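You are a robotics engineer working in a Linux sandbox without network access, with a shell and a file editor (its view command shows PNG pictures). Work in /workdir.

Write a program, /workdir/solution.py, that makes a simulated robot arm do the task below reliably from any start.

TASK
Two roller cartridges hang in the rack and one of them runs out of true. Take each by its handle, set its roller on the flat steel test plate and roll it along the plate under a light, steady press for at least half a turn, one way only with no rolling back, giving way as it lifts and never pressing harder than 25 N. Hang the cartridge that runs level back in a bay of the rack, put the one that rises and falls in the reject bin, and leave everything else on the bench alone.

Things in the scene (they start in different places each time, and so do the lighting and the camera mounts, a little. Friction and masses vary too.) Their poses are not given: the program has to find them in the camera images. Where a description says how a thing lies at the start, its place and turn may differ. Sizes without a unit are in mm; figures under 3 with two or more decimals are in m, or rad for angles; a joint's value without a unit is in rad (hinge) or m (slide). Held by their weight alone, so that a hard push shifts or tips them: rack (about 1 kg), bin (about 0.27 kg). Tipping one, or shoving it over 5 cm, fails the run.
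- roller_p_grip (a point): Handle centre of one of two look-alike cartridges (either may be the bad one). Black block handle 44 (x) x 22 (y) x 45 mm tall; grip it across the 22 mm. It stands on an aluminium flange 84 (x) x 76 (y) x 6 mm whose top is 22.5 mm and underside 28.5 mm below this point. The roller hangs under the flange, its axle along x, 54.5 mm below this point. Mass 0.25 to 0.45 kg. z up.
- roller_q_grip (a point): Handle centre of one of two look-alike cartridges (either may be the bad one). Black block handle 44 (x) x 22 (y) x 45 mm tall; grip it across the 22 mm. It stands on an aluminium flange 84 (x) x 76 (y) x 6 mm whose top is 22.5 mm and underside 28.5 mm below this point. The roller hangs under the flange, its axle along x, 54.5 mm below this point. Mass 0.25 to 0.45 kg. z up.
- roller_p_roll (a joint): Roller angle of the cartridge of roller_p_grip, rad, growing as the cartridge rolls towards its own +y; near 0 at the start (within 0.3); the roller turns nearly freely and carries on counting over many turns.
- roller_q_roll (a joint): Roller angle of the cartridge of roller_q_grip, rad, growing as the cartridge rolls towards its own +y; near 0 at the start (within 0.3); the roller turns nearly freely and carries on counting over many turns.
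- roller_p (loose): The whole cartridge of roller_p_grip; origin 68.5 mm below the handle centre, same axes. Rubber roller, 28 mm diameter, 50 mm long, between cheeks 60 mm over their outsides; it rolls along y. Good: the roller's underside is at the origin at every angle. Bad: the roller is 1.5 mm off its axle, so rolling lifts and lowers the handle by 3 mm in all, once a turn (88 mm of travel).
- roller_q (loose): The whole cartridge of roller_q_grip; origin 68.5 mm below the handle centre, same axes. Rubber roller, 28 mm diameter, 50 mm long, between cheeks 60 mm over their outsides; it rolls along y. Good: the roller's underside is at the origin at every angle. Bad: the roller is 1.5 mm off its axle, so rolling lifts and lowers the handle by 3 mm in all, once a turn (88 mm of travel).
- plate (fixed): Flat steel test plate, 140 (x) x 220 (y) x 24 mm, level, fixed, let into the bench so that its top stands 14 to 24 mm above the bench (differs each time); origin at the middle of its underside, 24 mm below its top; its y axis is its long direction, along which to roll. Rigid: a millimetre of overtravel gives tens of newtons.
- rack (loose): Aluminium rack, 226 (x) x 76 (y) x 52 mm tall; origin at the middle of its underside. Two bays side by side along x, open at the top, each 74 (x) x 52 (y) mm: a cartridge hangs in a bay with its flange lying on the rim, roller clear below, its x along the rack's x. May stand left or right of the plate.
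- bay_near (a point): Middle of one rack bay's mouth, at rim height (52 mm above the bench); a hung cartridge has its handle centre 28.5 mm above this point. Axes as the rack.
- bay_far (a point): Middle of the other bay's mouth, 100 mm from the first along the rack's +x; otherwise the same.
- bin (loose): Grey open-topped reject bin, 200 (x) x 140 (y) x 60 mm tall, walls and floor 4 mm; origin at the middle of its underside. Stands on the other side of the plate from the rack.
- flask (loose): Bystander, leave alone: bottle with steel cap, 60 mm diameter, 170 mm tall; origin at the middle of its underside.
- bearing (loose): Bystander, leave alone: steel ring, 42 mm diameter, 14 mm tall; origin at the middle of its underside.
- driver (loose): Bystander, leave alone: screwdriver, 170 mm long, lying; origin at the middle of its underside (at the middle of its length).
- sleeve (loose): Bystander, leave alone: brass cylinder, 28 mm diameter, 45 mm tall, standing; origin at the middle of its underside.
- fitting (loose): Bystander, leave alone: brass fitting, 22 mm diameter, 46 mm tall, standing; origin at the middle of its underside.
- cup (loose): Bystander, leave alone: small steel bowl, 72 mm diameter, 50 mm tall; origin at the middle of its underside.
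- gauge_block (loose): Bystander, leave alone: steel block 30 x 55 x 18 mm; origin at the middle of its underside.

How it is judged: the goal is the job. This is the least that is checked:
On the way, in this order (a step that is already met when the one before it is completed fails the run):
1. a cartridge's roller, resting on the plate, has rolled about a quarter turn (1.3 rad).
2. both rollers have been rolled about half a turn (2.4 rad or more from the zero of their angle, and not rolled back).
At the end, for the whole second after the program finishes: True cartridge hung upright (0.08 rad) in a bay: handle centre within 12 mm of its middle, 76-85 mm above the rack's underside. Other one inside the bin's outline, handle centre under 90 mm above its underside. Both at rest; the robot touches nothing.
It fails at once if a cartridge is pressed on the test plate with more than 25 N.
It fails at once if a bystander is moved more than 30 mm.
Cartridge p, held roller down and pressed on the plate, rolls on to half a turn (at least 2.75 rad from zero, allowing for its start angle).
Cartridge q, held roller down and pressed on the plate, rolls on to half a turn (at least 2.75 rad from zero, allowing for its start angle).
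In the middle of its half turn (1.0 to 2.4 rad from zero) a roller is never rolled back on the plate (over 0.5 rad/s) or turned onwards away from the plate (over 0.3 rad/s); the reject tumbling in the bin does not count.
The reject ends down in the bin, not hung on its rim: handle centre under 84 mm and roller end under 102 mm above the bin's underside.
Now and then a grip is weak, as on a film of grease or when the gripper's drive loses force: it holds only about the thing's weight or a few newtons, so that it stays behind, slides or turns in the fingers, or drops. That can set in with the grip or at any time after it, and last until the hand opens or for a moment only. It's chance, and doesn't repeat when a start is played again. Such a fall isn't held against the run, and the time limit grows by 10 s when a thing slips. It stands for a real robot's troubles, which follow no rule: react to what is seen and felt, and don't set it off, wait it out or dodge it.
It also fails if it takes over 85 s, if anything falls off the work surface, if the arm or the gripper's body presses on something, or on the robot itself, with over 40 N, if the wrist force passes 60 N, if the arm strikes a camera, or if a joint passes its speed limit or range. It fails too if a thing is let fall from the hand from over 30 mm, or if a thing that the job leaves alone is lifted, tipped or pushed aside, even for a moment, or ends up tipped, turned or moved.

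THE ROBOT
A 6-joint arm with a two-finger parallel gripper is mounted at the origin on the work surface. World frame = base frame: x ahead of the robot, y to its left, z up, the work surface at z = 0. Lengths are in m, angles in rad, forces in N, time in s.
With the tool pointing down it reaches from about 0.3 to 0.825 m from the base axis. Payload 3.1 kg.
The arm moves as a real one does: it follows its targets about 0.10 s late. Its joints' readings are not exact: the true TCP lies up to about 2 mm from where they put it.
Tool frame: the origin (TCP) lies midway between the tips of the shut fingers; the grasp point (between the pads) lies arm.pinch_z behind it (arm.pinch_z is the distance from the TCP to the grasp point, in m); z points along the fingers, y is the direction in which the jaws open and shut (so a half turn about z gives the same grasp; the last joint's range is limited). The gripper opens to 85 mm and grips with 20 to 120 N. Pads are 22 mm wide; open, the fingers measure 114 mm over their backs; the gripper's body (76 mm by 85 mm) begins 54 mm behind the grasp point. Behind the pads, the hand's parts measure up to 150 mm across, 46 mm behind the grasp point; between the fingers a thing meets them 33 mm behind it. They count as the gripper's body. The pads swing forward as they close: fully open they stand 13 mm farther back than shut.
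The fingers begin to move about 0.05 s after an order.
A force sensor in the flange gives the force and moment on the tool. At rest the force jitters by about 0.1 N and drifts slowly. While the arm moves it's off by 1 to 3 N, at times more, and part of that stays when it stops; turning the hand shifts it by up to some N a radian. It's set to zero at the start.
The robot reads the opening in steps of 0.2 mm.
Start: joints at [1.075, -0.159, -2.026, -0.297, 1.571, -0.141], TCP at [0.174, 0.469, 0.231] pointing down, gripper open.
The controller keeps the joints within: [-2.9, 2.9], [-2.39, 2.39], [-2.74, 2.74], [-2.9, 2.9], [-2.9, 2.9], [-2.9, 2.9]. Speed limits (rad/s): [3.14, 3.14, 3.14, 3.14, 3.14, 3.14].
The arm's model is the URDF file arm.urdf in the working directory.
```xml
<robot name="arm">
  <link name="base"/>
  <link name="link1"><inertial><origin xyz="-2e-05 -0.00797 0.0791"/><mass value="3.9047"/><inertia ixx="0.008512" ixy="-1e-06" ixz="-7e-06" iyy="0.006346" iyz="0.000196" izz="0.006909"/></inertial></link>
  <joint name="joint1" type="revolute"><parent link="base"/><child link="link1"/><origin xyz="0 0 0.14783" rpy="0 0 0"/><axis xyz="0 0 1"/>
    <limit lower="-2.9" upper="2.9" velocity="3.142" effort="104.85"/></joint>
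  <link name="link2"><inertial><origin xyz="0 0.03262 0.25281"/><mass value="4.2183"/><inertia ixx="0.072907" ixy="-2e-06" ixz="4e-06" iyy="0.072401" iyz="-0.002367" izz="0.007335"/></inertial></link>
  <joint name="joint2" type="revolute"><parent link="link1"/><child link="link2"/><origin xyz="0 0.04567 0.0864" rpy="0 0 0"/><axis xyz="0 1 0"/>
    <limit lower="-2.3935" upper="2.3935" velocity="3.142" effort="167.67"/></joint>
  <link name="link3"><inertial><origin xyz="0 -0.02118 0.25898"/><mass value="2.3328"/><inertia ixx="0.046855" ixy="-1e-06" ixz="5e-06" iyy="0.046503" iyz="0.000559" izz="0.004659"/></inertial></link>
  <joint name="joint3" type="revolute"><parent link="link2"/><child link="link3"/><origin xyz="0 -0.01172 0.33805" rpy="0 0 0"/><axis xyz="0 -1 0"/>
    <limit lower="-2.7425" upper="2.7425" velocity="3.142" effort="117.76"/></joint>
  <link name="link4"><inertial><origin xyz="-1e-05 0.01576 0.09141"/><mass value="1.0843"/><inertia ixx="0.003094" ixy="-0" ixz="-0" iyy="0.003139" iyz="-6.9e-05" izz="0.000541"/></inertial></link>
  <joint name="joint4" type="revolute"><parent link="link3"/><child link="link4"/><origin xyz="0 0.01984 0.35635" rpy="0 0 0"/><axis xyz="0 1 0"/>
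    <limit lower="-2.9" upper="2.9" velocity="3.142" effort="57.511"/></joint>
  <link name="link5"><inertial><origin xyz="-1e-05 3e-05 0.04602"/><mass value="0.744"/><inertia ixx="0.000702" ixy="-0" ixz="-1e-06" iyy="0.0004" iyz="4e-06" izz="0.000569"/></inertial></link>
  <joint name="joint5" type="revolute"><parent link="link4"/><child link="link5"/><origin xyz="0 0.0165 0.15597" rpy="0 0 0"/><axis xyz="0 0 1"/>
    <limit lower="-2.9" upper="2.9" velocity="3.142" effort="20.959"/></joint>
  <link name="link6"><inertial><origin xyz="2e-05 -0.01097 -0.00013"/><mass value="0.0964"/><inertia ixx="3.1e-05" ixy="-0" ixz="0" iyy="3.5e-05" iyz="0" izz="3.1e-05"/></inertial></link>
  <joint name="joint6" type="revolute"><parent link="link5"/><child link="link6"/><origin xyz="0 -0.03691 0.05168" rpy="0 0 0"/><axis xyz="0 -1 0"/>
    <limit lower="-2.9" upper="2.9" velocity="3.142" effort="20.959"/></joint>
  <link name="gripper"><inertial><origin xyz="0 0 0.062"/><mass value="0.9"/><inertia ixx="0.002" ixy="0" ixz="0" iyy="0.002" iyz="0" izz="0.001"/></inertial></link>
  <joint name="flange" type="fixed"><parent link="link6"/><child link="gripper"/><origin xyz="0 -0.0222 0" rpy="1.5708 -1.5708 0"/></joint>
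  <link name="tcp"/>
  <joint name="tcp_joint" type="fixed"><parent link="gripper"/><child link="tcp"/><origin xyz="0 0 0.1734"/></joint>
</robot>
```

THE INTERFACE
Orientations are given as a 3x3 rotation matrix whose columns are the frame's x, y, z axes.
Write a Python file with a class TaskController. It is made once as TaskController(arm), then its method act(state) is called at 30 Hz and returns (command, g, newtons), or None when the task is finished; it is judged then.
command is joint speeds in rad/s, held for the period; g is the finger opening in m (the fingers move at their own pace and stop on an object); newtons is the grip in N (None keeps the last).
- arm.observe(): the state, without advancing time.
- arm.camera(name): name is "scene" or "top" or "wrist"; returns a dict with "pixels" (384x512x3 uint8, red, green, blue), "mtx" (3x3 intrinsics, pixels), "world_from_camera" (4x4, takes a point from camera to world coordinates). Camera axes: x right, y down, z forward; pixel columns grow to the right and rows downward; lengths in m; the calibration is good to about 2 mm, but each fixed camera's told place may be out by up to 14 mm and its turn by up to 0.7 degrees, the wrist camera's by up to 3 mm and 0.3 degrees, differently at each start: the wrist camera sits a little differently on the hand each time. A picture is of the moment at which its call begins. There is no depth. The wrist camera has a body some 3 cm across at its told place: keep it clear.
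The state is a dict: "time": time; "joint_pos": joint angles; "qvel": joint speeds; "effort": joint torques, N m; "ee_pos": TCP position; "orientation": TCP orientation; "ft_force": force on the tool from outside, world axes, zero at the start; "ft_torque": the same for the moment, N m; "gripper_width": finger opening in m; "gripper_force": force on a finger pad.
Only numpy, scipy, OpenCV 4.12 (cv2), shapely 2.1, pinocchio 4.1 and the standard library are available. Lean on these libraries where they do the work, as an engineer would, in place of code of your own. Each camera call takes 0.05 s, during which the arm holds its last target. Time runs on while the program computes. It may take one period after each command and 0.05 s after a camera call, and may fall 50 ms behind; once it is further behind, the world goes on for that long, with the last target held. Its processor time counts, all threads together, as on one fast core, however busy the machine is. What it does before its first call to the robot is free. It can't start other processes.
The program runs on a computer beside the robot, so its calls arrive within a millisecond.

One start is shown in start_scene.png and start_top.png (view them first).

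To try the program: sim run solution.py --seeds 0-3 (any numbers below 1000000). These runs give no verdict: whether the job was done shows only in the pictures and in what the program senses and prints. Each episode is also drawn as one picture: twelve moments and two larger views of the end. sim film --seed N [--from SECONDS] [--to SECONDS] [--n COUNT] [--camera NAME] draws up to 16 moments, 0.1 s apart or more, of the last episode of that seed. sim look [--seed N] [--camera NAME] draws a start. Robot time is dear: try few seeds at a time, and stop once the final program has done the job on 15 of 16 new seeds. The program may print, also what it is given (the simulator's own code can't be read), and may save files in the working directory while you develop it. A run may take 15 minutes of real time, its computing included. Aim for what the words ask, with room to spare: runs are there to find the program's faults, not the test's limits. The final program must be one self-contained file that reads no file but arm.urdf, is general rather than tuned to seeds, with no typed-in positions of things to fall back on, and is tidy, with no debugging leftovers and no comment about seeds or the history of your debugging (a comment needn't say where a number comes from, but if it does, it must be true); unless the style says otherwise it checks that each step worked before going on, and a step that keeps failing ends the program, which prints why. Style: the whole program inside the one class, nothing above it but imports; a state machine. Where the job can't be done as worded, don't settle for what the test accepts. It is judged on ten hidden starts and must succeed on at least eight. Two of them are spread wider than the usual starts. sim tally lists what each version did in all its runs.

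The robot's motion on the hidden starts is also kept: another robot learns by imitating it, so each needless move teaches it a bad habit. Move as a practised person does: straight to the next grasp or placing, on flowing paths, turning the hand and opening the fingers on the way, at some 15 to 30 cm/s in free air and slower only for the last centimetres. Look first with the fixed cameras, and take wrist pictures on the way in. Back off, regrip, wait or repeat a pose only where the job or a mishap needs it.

View /workdir/start_scene.png

View /workdir/start_top.png

```bash
cd /workdir; ls -la; sim --help; sim run --help; sim look --help; sim film --help; nproc; python3 -V; python3 -c "import matplotlib; print(matplotlib.__version__)"
```

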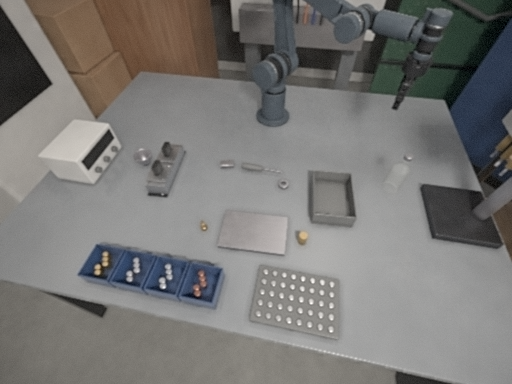

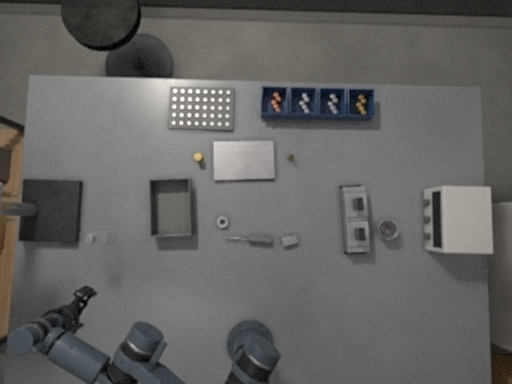

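```text
total 520
drwxr-xr-x  3 agent agent   4096 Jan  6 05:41 .
drwxr-xr-x 23 root  root    4096 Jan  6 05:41 ..
-rw-r--r--  1 agent agent   3044 Jan  1  1970 arm.urdf
drwxr-xr-x  2 agent agent   4096 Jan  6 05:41 pics
-rw-r--r--  1 agent agent 259002 Jan  1  1970 start_scene.png
-rw-r--r--  1 agent agent 253276 Jan  1  1970 start_top.png
usage: sim [-h] {run,look,film,tally} ...

positional arguments:
  {run,look,film,tally}

options:
  -h, --help            show this help message and exit
usage: sim run [-h] [--seeds SEEDS] [--film] program

positional arguments:
  program

options:
  -h, --help     show this help message and exit
  --seeds SEEDS
  --film
usage: sim look [-h] [--seed SEED] [--camera CAMERA]

options:
  -h, --help       show this help message and exit
  --seed SEED
  --camera CAMERA
usage: sim film [-h] [--seed SEED] [--from START] [--to STOP] [--n N]
                [--camera CAMERA]

options:
  -h, --help       show this help message and exit
  --seed SEED
  --from START
  --to STOP
  --n N
  --camera CAMERA
4
Python 3.13.15
Traceback (most recent call last):
  File "<string>", line 1, in <module>
    import matplotlib; print(matplotlib.__version__)
    ^^^^^^^^^^^^^^^^^
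ModuleNotFoundError: No module named 'matplotlib'
```

```bash
cd /workdir; ls pics; sim tally; for s in 1 2; do sim look --seed $s; done; sim look --seed 1 --camera wrist; ls -la pics; python3 -c "import cv2,scipy,pinocchio,shapely; print('ok')"
```

```text
no runs yet
picture: /workdir/pics/look_1.png
picture: /workdir/pics/look_2.png
picture: /workdir/pics/look_3.png
total 756
drwxr-xr-x 2 agent agent   4096 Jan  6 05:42 .
drwxr-xr-x 3 agent agent   4096 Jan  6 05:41 ..
-rw-r--r-- 1 agent agent 268020 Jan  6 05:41 look_1.png
-rw-r--r-- 1 agent agent 268933 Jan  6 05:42 look_2.png
-rw-r--r-- 1 agent agent 224648 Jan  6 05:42 look_3.png
ok
```

View /workdir/pics/look_1.png

View /workdir/pics/look_2.png

View /workdir/pics/look_3.png

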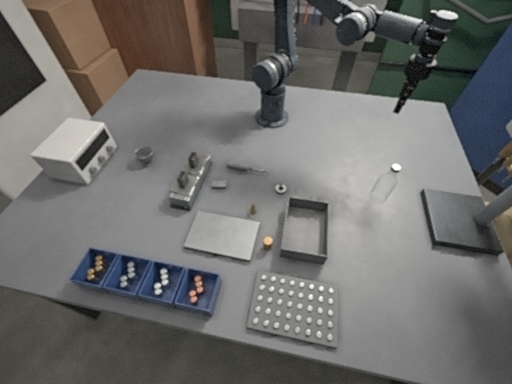

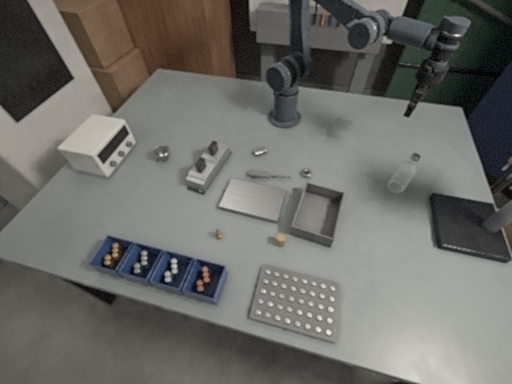

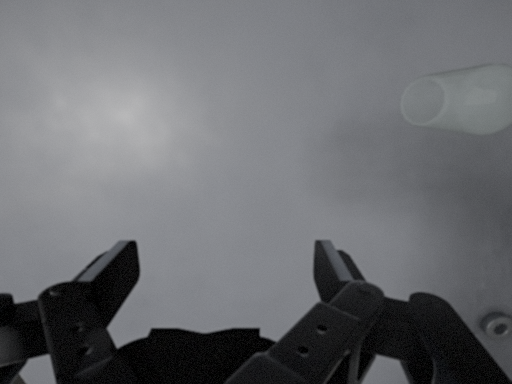

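```bash
cd /workdir; mkdir -p dev data; cat > dev/cap.py <<'E'
import numpy as np, pickle, os, time
class TaskController:
    def __init__(s, arm):
        s.arm=arm
    def act(s, st):
        d={n:s.arm.camera(n) for n in ("top","scene","wrist")}
        d['state']=st
        k=len([f for f in os.listdir('data') if f.startswith('cap')])
        name='data/cap_%d.pkl'%time.time_ns()
        pickle.dump(d,open(name,'wb'))
        np.set_printoptions(precision=4,suppress=True)
        print(name, s.arm.pinch_z, [a for a in dir(s.arm) if not a.startswith('_')])
        for n in ("top","scene","wrist"): print(n,d[n]['mtx'].ravel(),'\n',d[n]['world_from_camera'])
        print(st)
        return None
E
time sim run dev/cap.py --seeds 0-1; ls data pics
```

```text
seed 0: ran (1.45 s)
  peaks (forces smoothed over 0.04 s; joint_speed as a share of its limit): {'wrist_N': 0.07, 'joint_speed': 0.0}
  printed:
    data/cap_1799214143469854390.pkl 0.0187 ['PlanningError', 'camera', 'observe', 'pinch_z']
    top [336.6662   0.     252.3054   0.     336.6662 194.1587   0.       0.
       1.    ] 
     [[-0.013  -0.9961  0.0869  0.4307]
     [-0.9999  0.0129 -0.0026  0.0017]
     [ 0.0014 -0.087  -0.9962  1.2106]
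     [ 0.      0.      0.      1.    ]]
    scene [258.9969   0.     254.905    0.     258.9969 192.3125   0.       0.
       1.    ] 
     [[-0.2507  0.7777 -0.5764  1.0417]
     [ 0.968   0.209  -0.1391  0.1427]
     [ 0.0123 -0.5929 -0.8052  0.8149]
     [ 0.      0.      0.      1.    ]]
    wrist [292.3964   0.     254.7653   0.     292.3964 190.2411   0.       0.
       1.    ] 
     [[ 0.9379 -0.3307 -0.105   0.2075]
     [-0.3469 -0.8995 -0.2655  0.5268]
     [-0.0067  0.2854 -0.9584  0.3688]
     [ 0.      0.      0.      1.    ]]
    {'time': 0.0, 'joint_pos': array([ 1.075 , -0.1585, -2.0329, -0.2893,  1.5742, -0.141 ]), 'qvel': array([ 0.0013, -0.0015, -0.0028, -0.0014, -0.0016,  0.0001]), 'effort': array([  0.0144, -23.4568,  18.2179,  -4.4368,  -0.0037,   0.0072]), 'ee_pos': array([0.171 , 0.4657, 0.2261]), 'orientation': array([[ 0.3473,  0.9377, -0.0098],
           [ 0.9377, -0.3474, -0.011 ],
           [-0.0137, -0.0054, -0.9999]]), 'ft_force': array([0., 0., 0.]), 'ft_torque': array([-0.    , -0.0005,  0.0003]), 'gripper_force': 0.0, 'gripper_width': 0.08547}
seed 1: ran (1.45 s)
  peaks (forces smoothed over 0.04 s; joint_speed as a share of its limit): {'wrist_N': 0.07, 'joint_speed': 0.0}
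  printed:
    data/cap_1799214142811781406.pkl 0.0187 ['PlanningError', 'camera', 'observe', 'pinch_z']
    top [336.6662   0.     252.3054   0.     336.6662 194.1587   0.       0.
       1.    ] 
     [[-0.0198 -0.9951  0.0973  0.4033]
     [-0.9998  0.0205  0.006   0.0153]
     [-0.008  -0.0971 -0.9952  1.2253]
     [ 0.      0.      0.      1.    ]]
    scene [258.9969   0.     254.905    0.     258.9969 192.3125   0.       0.
       1.    ] 
     [[-0.1999  0.7807 -0.5921  1.048 ]
     [ 0.9798  0.1651 -0.113   0.1236]
     [ 0.0096 -0.6027 -0.7979  0.7688]
     [ 0.      0.      0.      1.    ]]
    wrist [292.3964   0.     254.7653   0.     292.3964 190.2411   0.       0.
       1.    ] 
     [[ 0.9379 -0.3307 -0.105   0.2075]
     [-0.3469 -0.8995 -0.2655  0.5268]
     [-0.0067  0.2854 -0.9584  0.3688]
     [ 0.      0.      0.      1.    ]]
    {'time': 0.0, 'joint_pos': array([ 1.0751, -0.1585, -2.0329, -0.2893,  1.5742, -0.141 ]), 'qvel': array([-0.0002, -0.0004, -0.0024, -0.0006,  0.0026,  0.002 ]), 'effort': array([  0.0183, -23.4804,  18.2268,  -4.4341,   0.0162,   0.0168]), 'ee_pos': array([0.171 , 0.4657, 0.226 ]), 'orientation': array([[ 0.3473,  0.9377, -0.0098],
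           [ 0.9377, -0.3474, -0.011 ],
           [-0.0137, -0.0054, -0.9999]]), 'ft_force': array([0., 0., 0.]), 'ft_torque': array([0.0056, 0.0038, 0.0021]), 'gripper_force': 0.0, 'gripper_width': 0.08547}
2 run
data:
cap_1799214142811781406.pkl
cap_1799214143469854390.pkl

pics:
look_1.png
look_2.png
look_3.png

real	0m3.195s
user	0m0.026s
sys	0m0.007s
```

```bash
cd /workdir; mv data/cap_1799214143469854390.pkl data/s0.pkl; mv data/cap_1799214142811781406.pkl data/s1.pkl
cat > dev/cap.py <<'E'
import numpy as np, pickle, os, time
class TaskController:
    def __init__(s, arm):
        s.arm=arm
    def act(s, st):
        d={n:s.arm.camera(n) for n in ("top","scene","wrist")}
        d['state']=st
        name='data/cap_%d.pkl'%time.time_ns()
        pickle.dump(d,open(name,'wb'))
        print(name)
        return None
E
cat > dev/ren.py <<'E'
import sys,re,os
seed=None
for l in sys.stdin:
    m=re.match(r'seed (\d+)',l)
    if m: seed=m.group(1)
    m=re.search(r'data/cap_\d+.pkl',l)
    if m: os.rename(m.group(0),'data/%s%s.pkl'%(sys.argv[1],seed))
    else: print(l,end='')
E
sim run dev/cap.py --seeds 2-19 | python3 dev/ren.py s | grep -v -e peaks -e printed; ls data
cat > dev/mont.py <<'E'
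import pickle,cv2,numpy as np,sys
def mont(seeds,cam,out):
    ims=[]
    for s in seeds:
        d=pickle.load(open(f'data/s{s}.pkl','rb'))
        im=d[cam]['pixels'][:,:,::-1].copy()
        cv2.putText(im,str(s),(5,20),0,0.7,(0,255,255),2)
        ims.append(im)
    while len(ims)%4: ims.append(ims[0]*0)
    cv2.imwrite(out,np.vstack([np.hstack(ims[i:i+4]) for i in range(0,len(ims),4)]))
mont(range(0,12),'top','pics/m_top.png');mont(range(12,20),'top','pics/m_top2.png');mont(range(0,12),'scene','pics/m_scene.png')
E
python3 dev/mont.py
```

```text
seed 2: ran (1.45 s)
seed 3: ran (1.45 s)
seed 4: ran (1.45 s)
seed 5: ran (1.45 s)
seed 6: ran (1.45 s)
seed 7: ran (1.45 s)
seed 8: ran (1.45 s)
seed 9: ran (1.45 s)
seed 10: ran (1.45 s)
seed 11: ran (1.45 s)
seed 12: ran (1.45 s)
seed 13: ran (1.45 s)
seed 14: ran (1.45 s)
seed 15: ran (1.45 s)
seed 16: ran (1.45 s)
seed 17: ran (1.45 s)
seed 18: ran (1.45 s)
seed 19: ran (1.45 s)
18 run
s0.pkl
s1.pkl
s10.pkl
s11.pkl
s12.pkl
s13.pkl
s14.pkl
s15.pkl
s16.pkl
s17.pkl
s18.pkl
s19.pkl
s2.pkl
s3.pkl
s4.pkl
s5.pkl
s6.pkl
s7.pkl
s8.pkl
s9.pkl
```

View /workdir/pics/m_top.png

View /workdir/pics/m_top2.png

View /workdir/pics/m_scene.png

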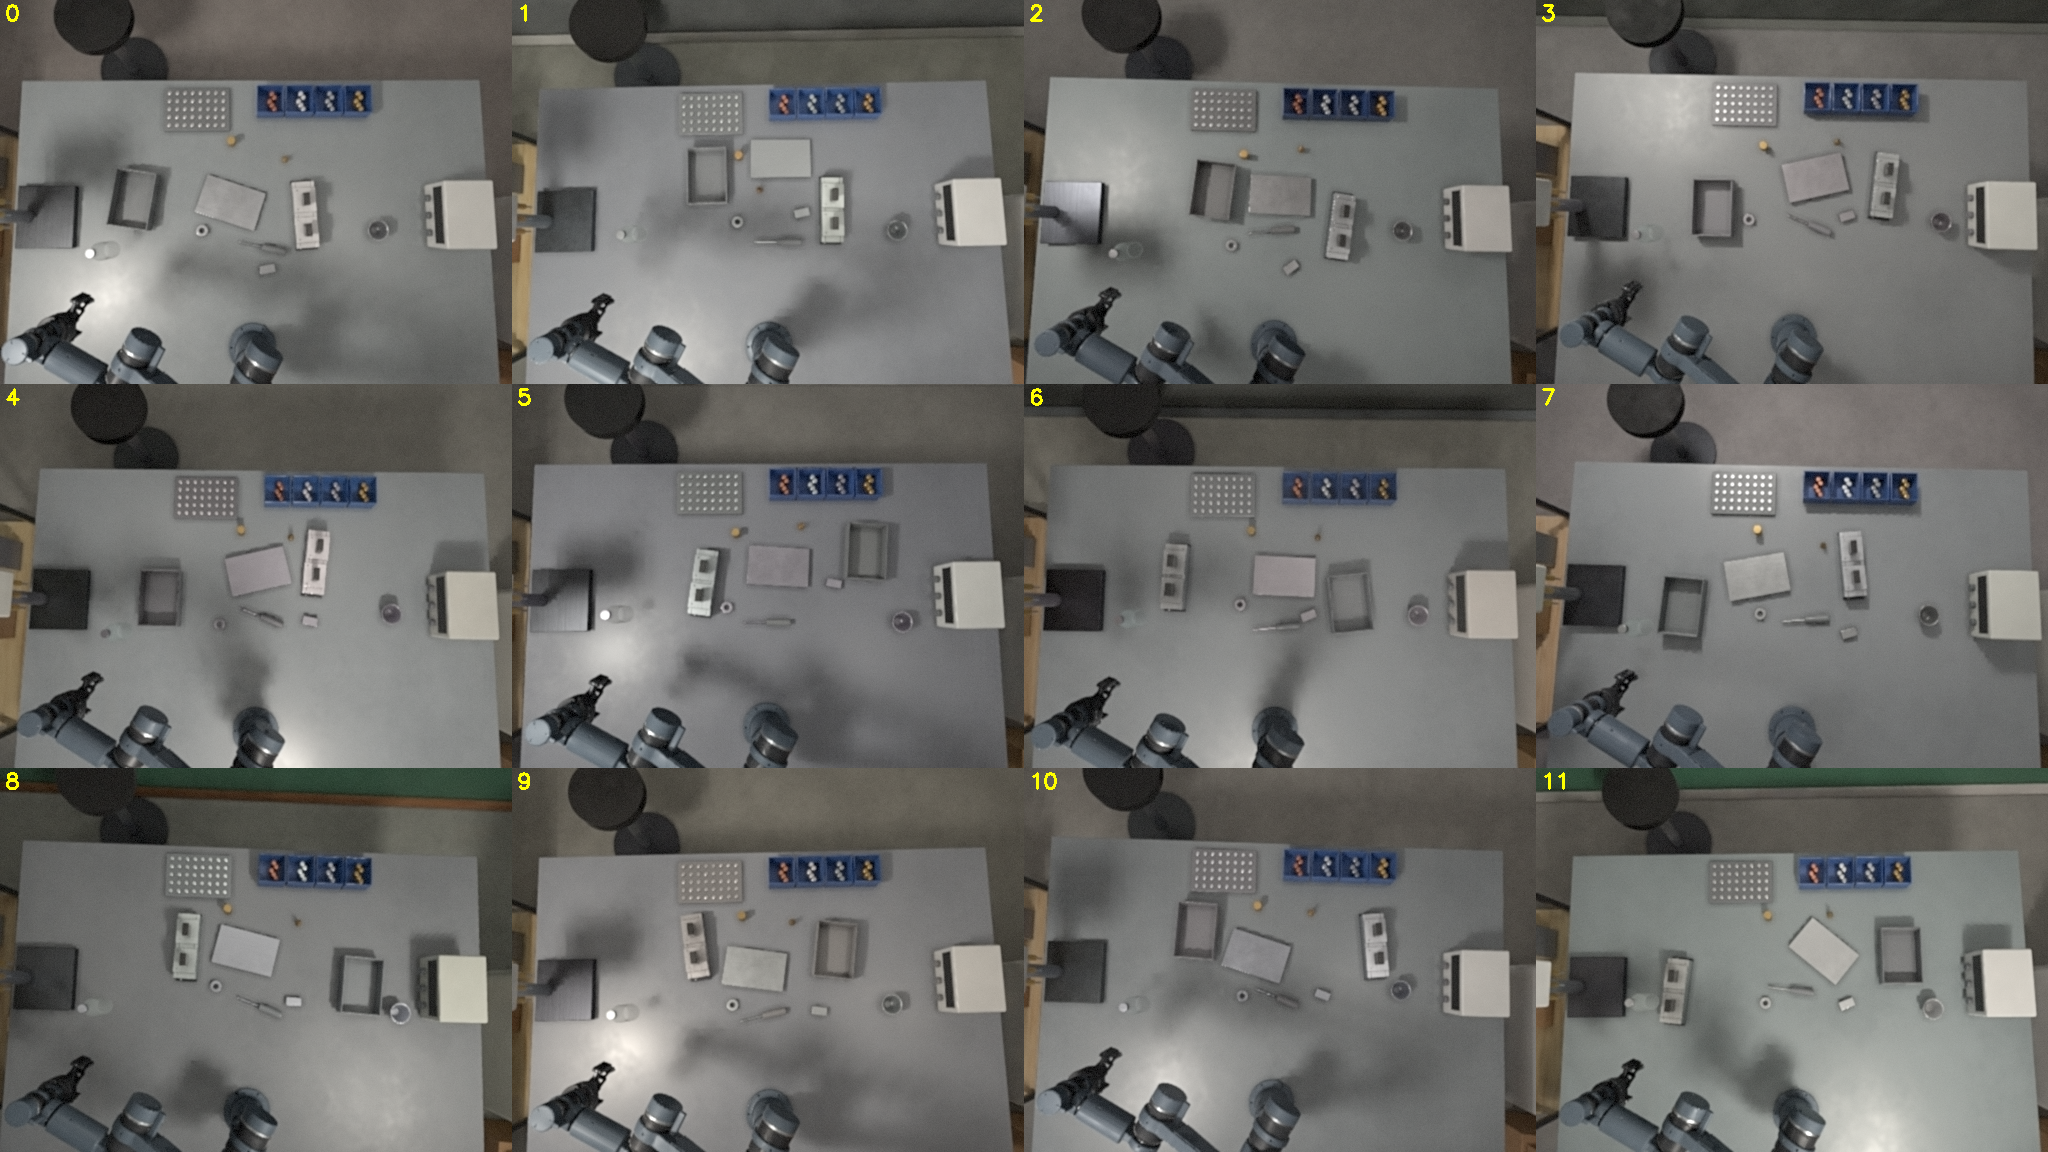

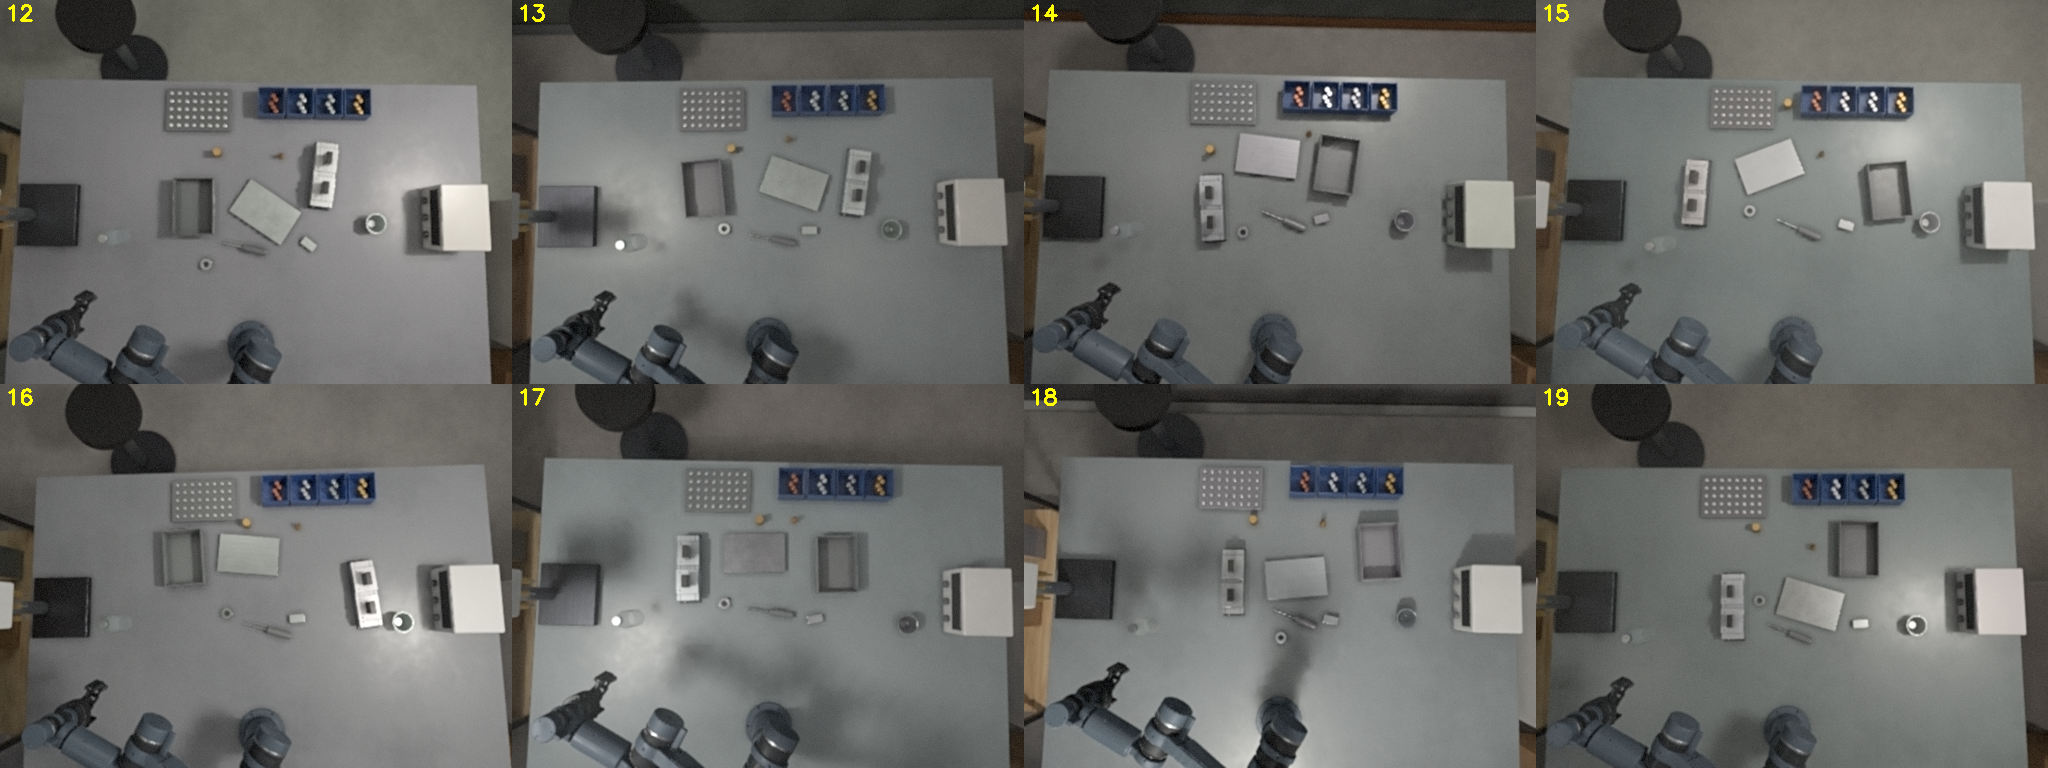

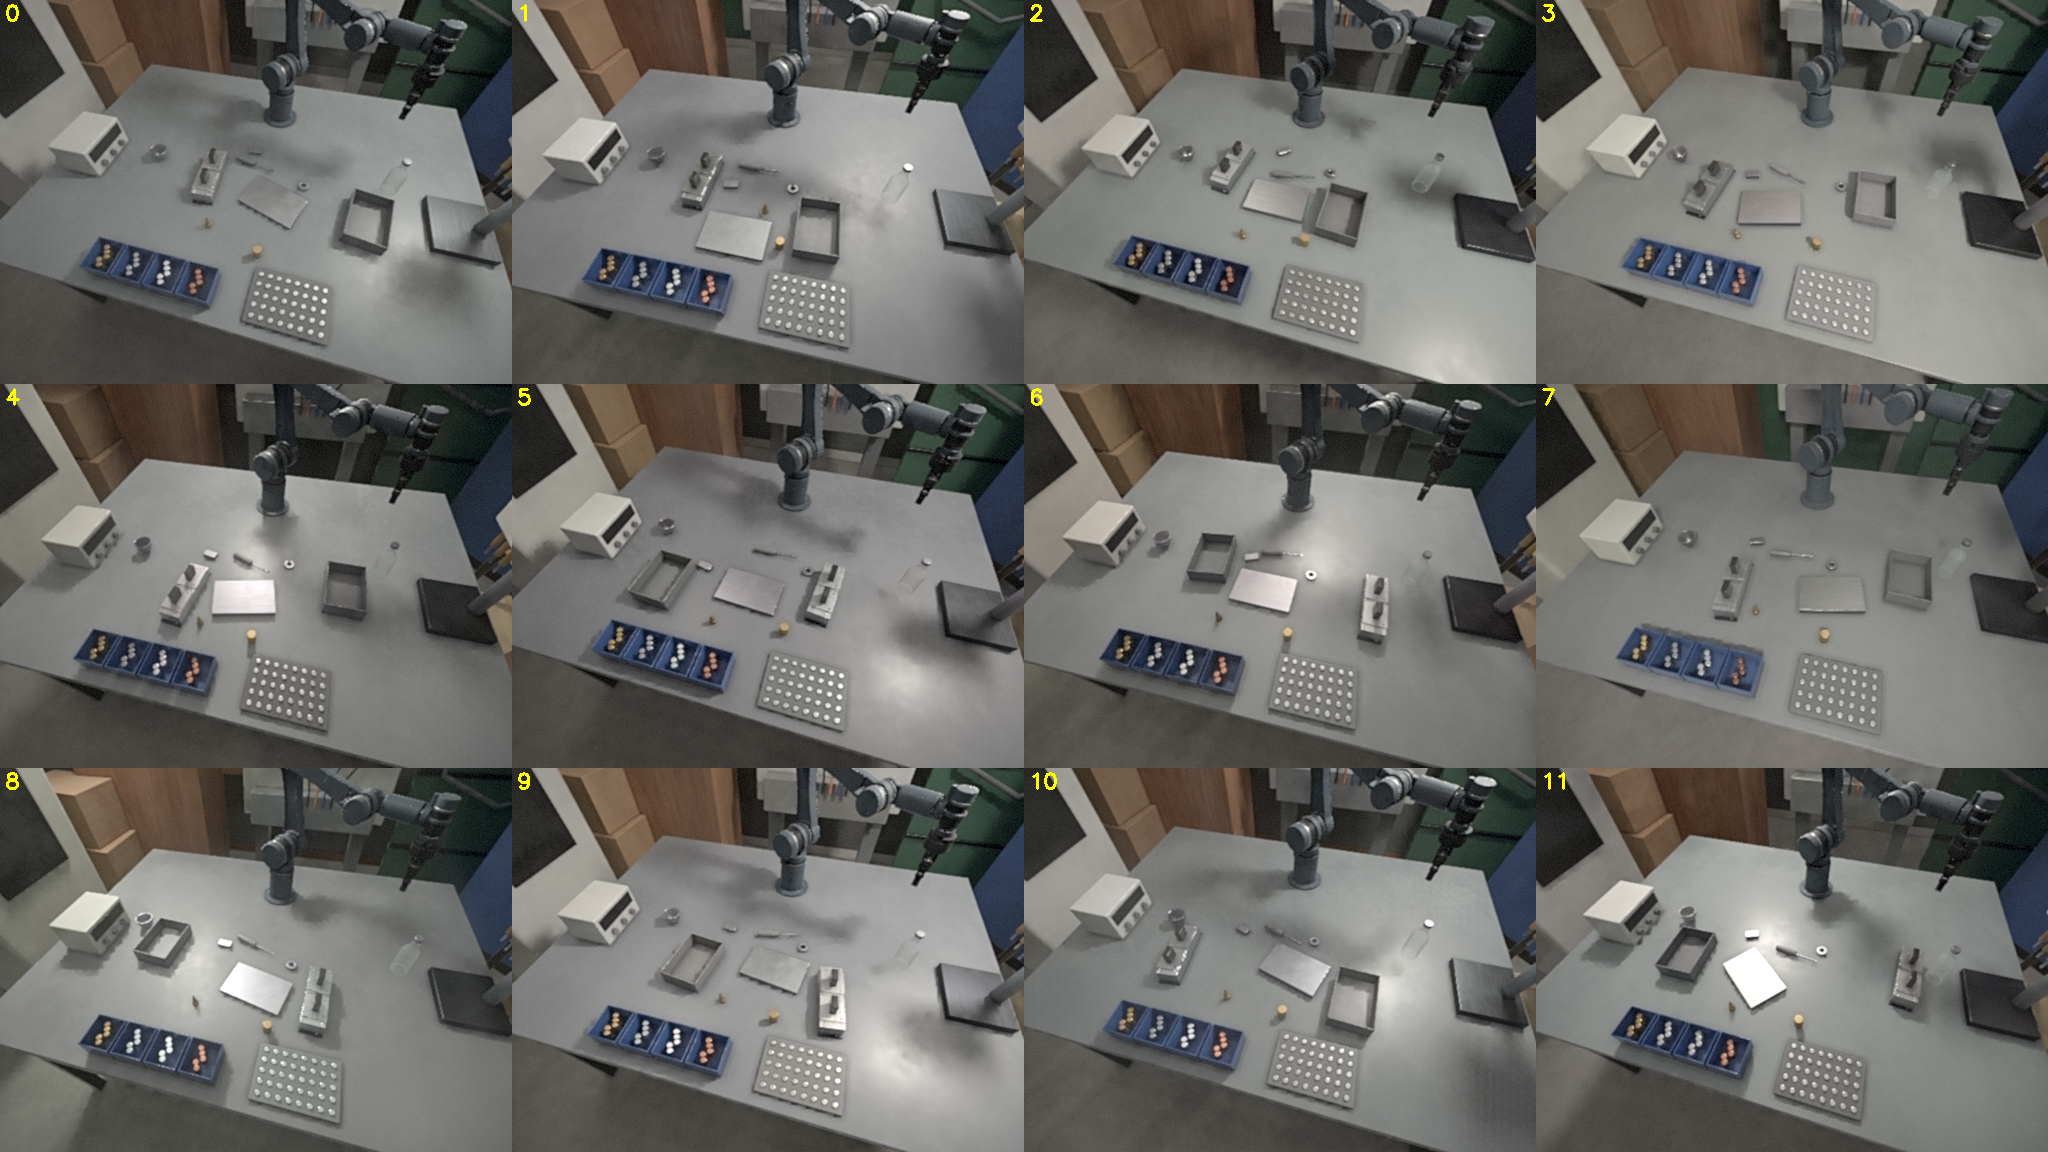

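```bash
cd /workdir; cat > dev/rect.py <<'E'
import pickle,cv2,numpy as np,sys
def rect(c,z,x0=0.25,x1=0.85,y0=-0.6,y1=0.6,res=0.00125):
    xs=np.arange(x1,x0,-res); ys=np.arange(y1,y0,-res)
    X,Y=np.meshgrid(xs,ys,indexing='ij')
    P=np.stack([X,Y,np.full_like(X,z)],-1)
    T=c['world_from_camera']; pc=(P-T[:3,3])@T[:3,:3]; uv=pc@c['mtx'].T; uv=(uv[...,:2]/uv[...,2:]).astype(np.float32)
    return cv2.remap(c['pixels'][:,:,::-1].copy(),uv[...,0],uv[...,1],cv2.INTER_CUBIC)
if __name__=='__main__':
    rows=[]
    for s in sys.argv[1:]:
        d=pickle.load(open(f'data/s{s}.pkl','rb'))
        rows.append(np.hstack([rect(d['top'],0.02),rect(d['scene'],0.02)]))
    cv2.imwrite('pics/r.png',np.vstack(rows))
E
python3 dev/rect.py 0 7 11
```

View /workdir/pics/r.png

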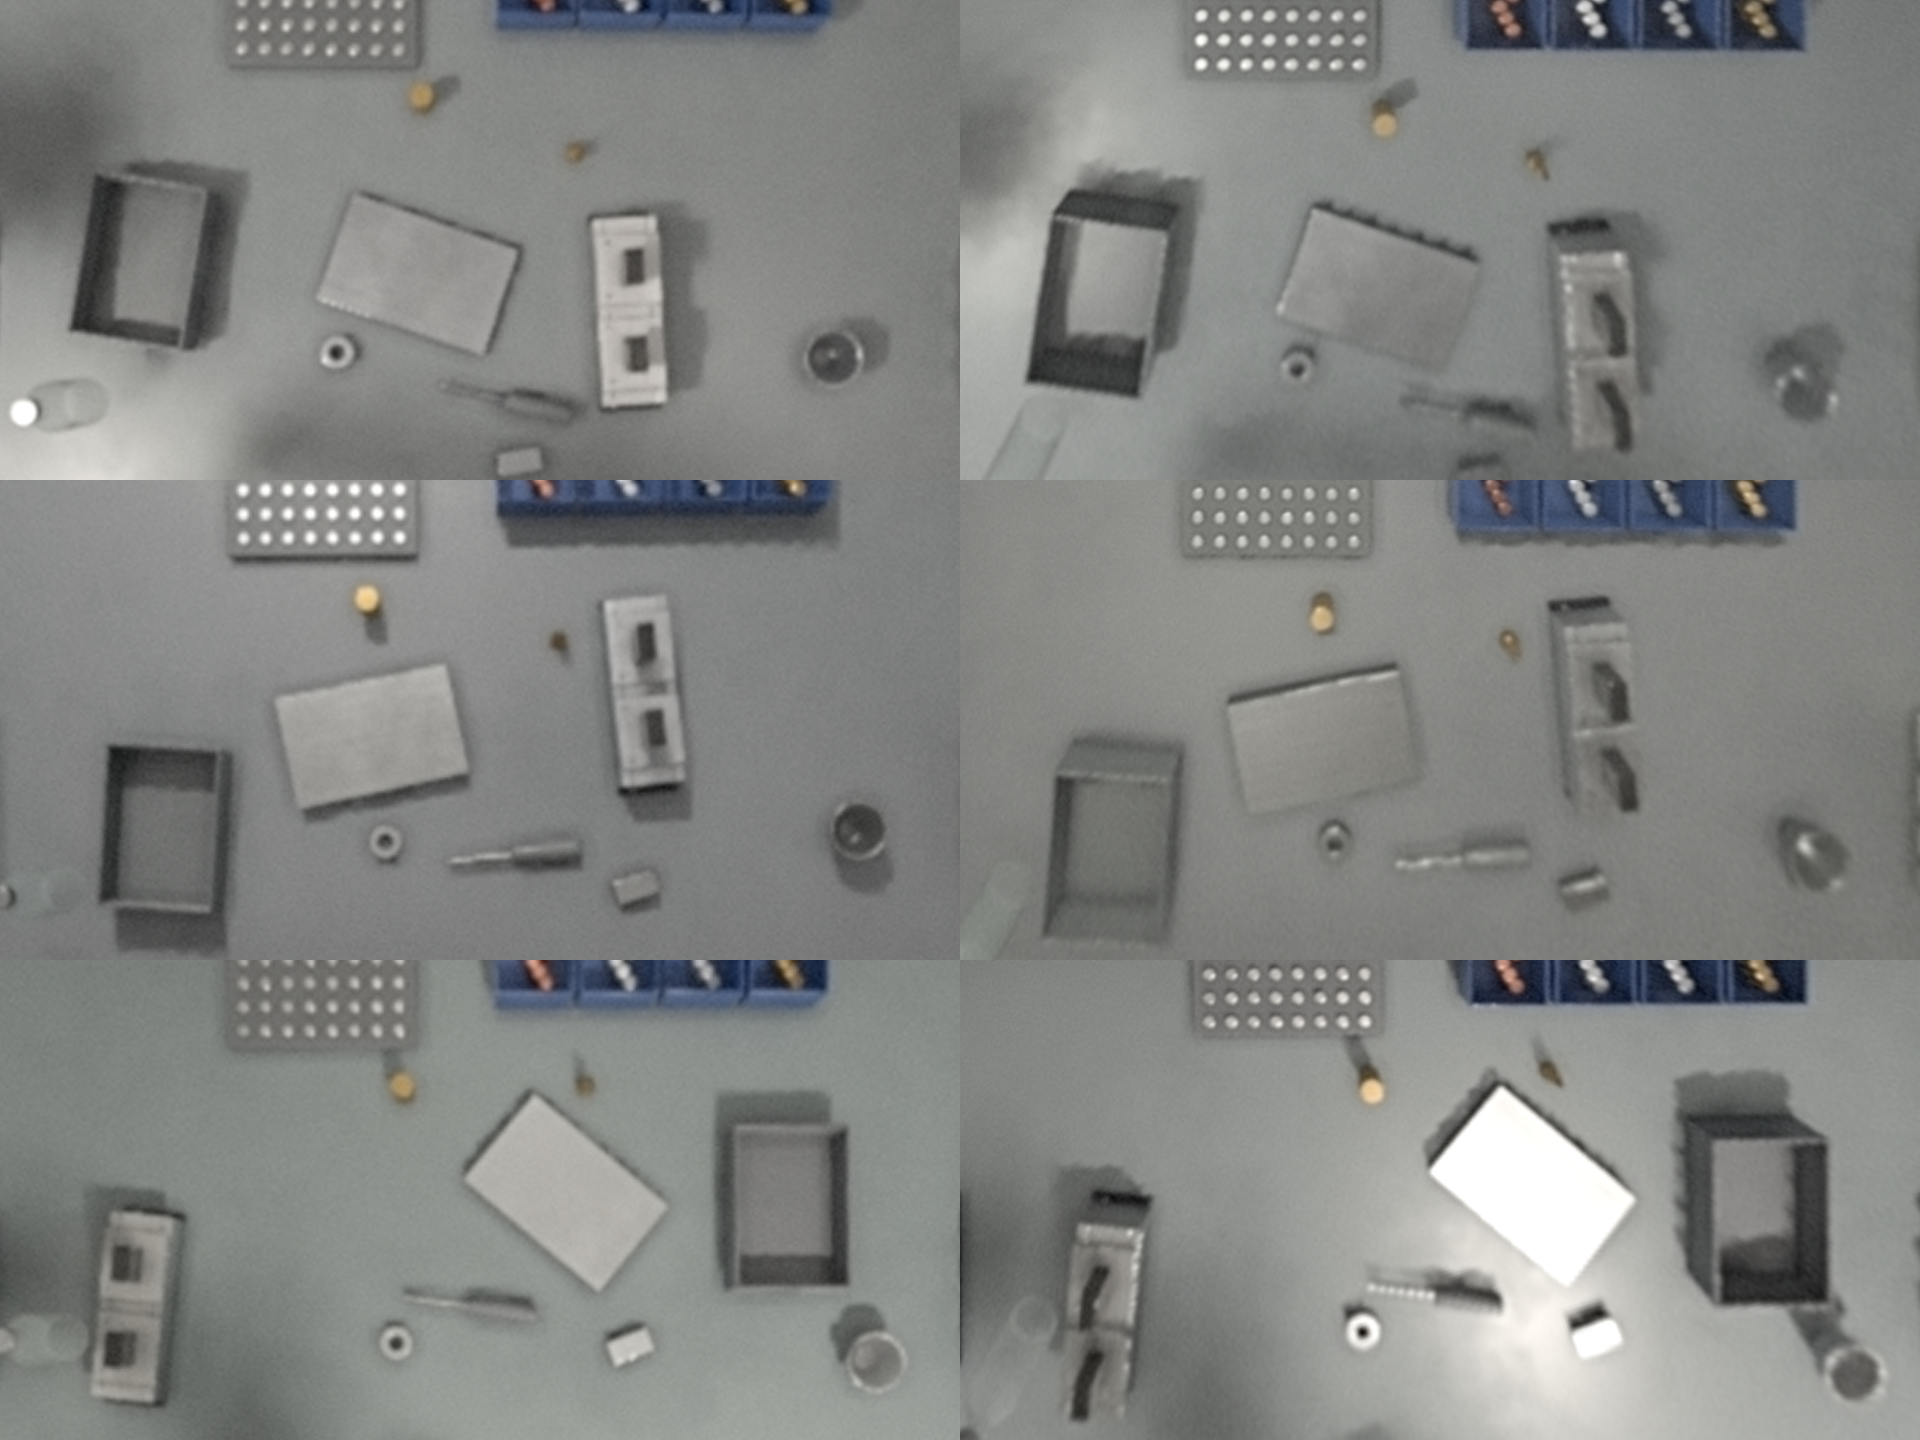

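```bash
cd /workdir; cat > dev/z.py <<'E'
import pickle,cv2,numpy as np,sys
np.set_printoptions(precision=4,suppress=True,linewidth=150)
for s in range(6):
    d=pickle.load(open(f'data/s{s}.pkl','rb')); print(d['state']['joint_pos'],d['state']['ee_pos'])
st=d['state'];T=np.eye(4);T[:3,:3]=st['orientation'];T[:3,3]=st['ee_pos']
print(np.linalg.inv(T)@d['wrist']['world_from_camera'])
import pinocchio as pin
m=pin.buildModelFromUrdf('arm.urdf');da=m.createData();pin.framesForwardKinematics(m,da,st['joint_pos']);print(da.oMf[m.getFrameId('tcp')], st['ee_pos'])
rows=[]
for s in [2,6,13,17]:
    d=pickle.load(open(f'data/s{s}.pkl','rb'))
    im=d['top']['pixels'][130:270,130:400,::-1]
    rows.append(cv2.resize(im,None,fx=3.6,fy=3.6,interpolation=cv2.INTER_CUBIC))
cv2.imwrite('pics/r.png',np.vstack([np.hstack(rows[:2]),np.hstack(rows[2:])]))
E
python3 dev/z.py
```

View /workdir/pics/r.png

```text
[ 1.075  -0.1585 -2.0329 -0.2893  1.5742 -0.141 ] [0.171  0.4657 0.2261]
[ 1.0751 -0.1585 -2.0329 -0.2893  1.5742 -0.141 ] [0.171  0.4657 0.226 ]
[ 1.0751 -0.1585 -2.0329 -0.2893  1.5742 -0.141 ] [0.171  0.4657 0.226 ]
[ 1.0751 -0.1585 -2.0329 -0.2893  1.5742 -0.141 ] [0.171  0.4657 0.226 ]
[ 1.0751 -0.1585 -2.0329 -0.2893  1.5742 -0.141 ] [0.171  0.4657 0.226 ]
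[ 1.0751 -0.1585 -2.0329 -0.2893  1.5742 -0.141 ] [0.171  0.4657 0.2261]
[[ 0.0005 -0.9622 -0.2723  0.068 ]
 [ 1.      0.0008 -0.0011  0.0123]
 [ 0.0013 -0.2723  0.9622 -0.1438]
 [ 0.      0.      0.      1.    ]]
  R =
   0.347294    0.937705 -0.00982618
   0.937656   -0.347391  -0.0109595
 -0.0136903 -0.00540742   -0.999892
  p = 0.171028 0.465704  0.22605
 [0.171  0.4657 0.2261]
```

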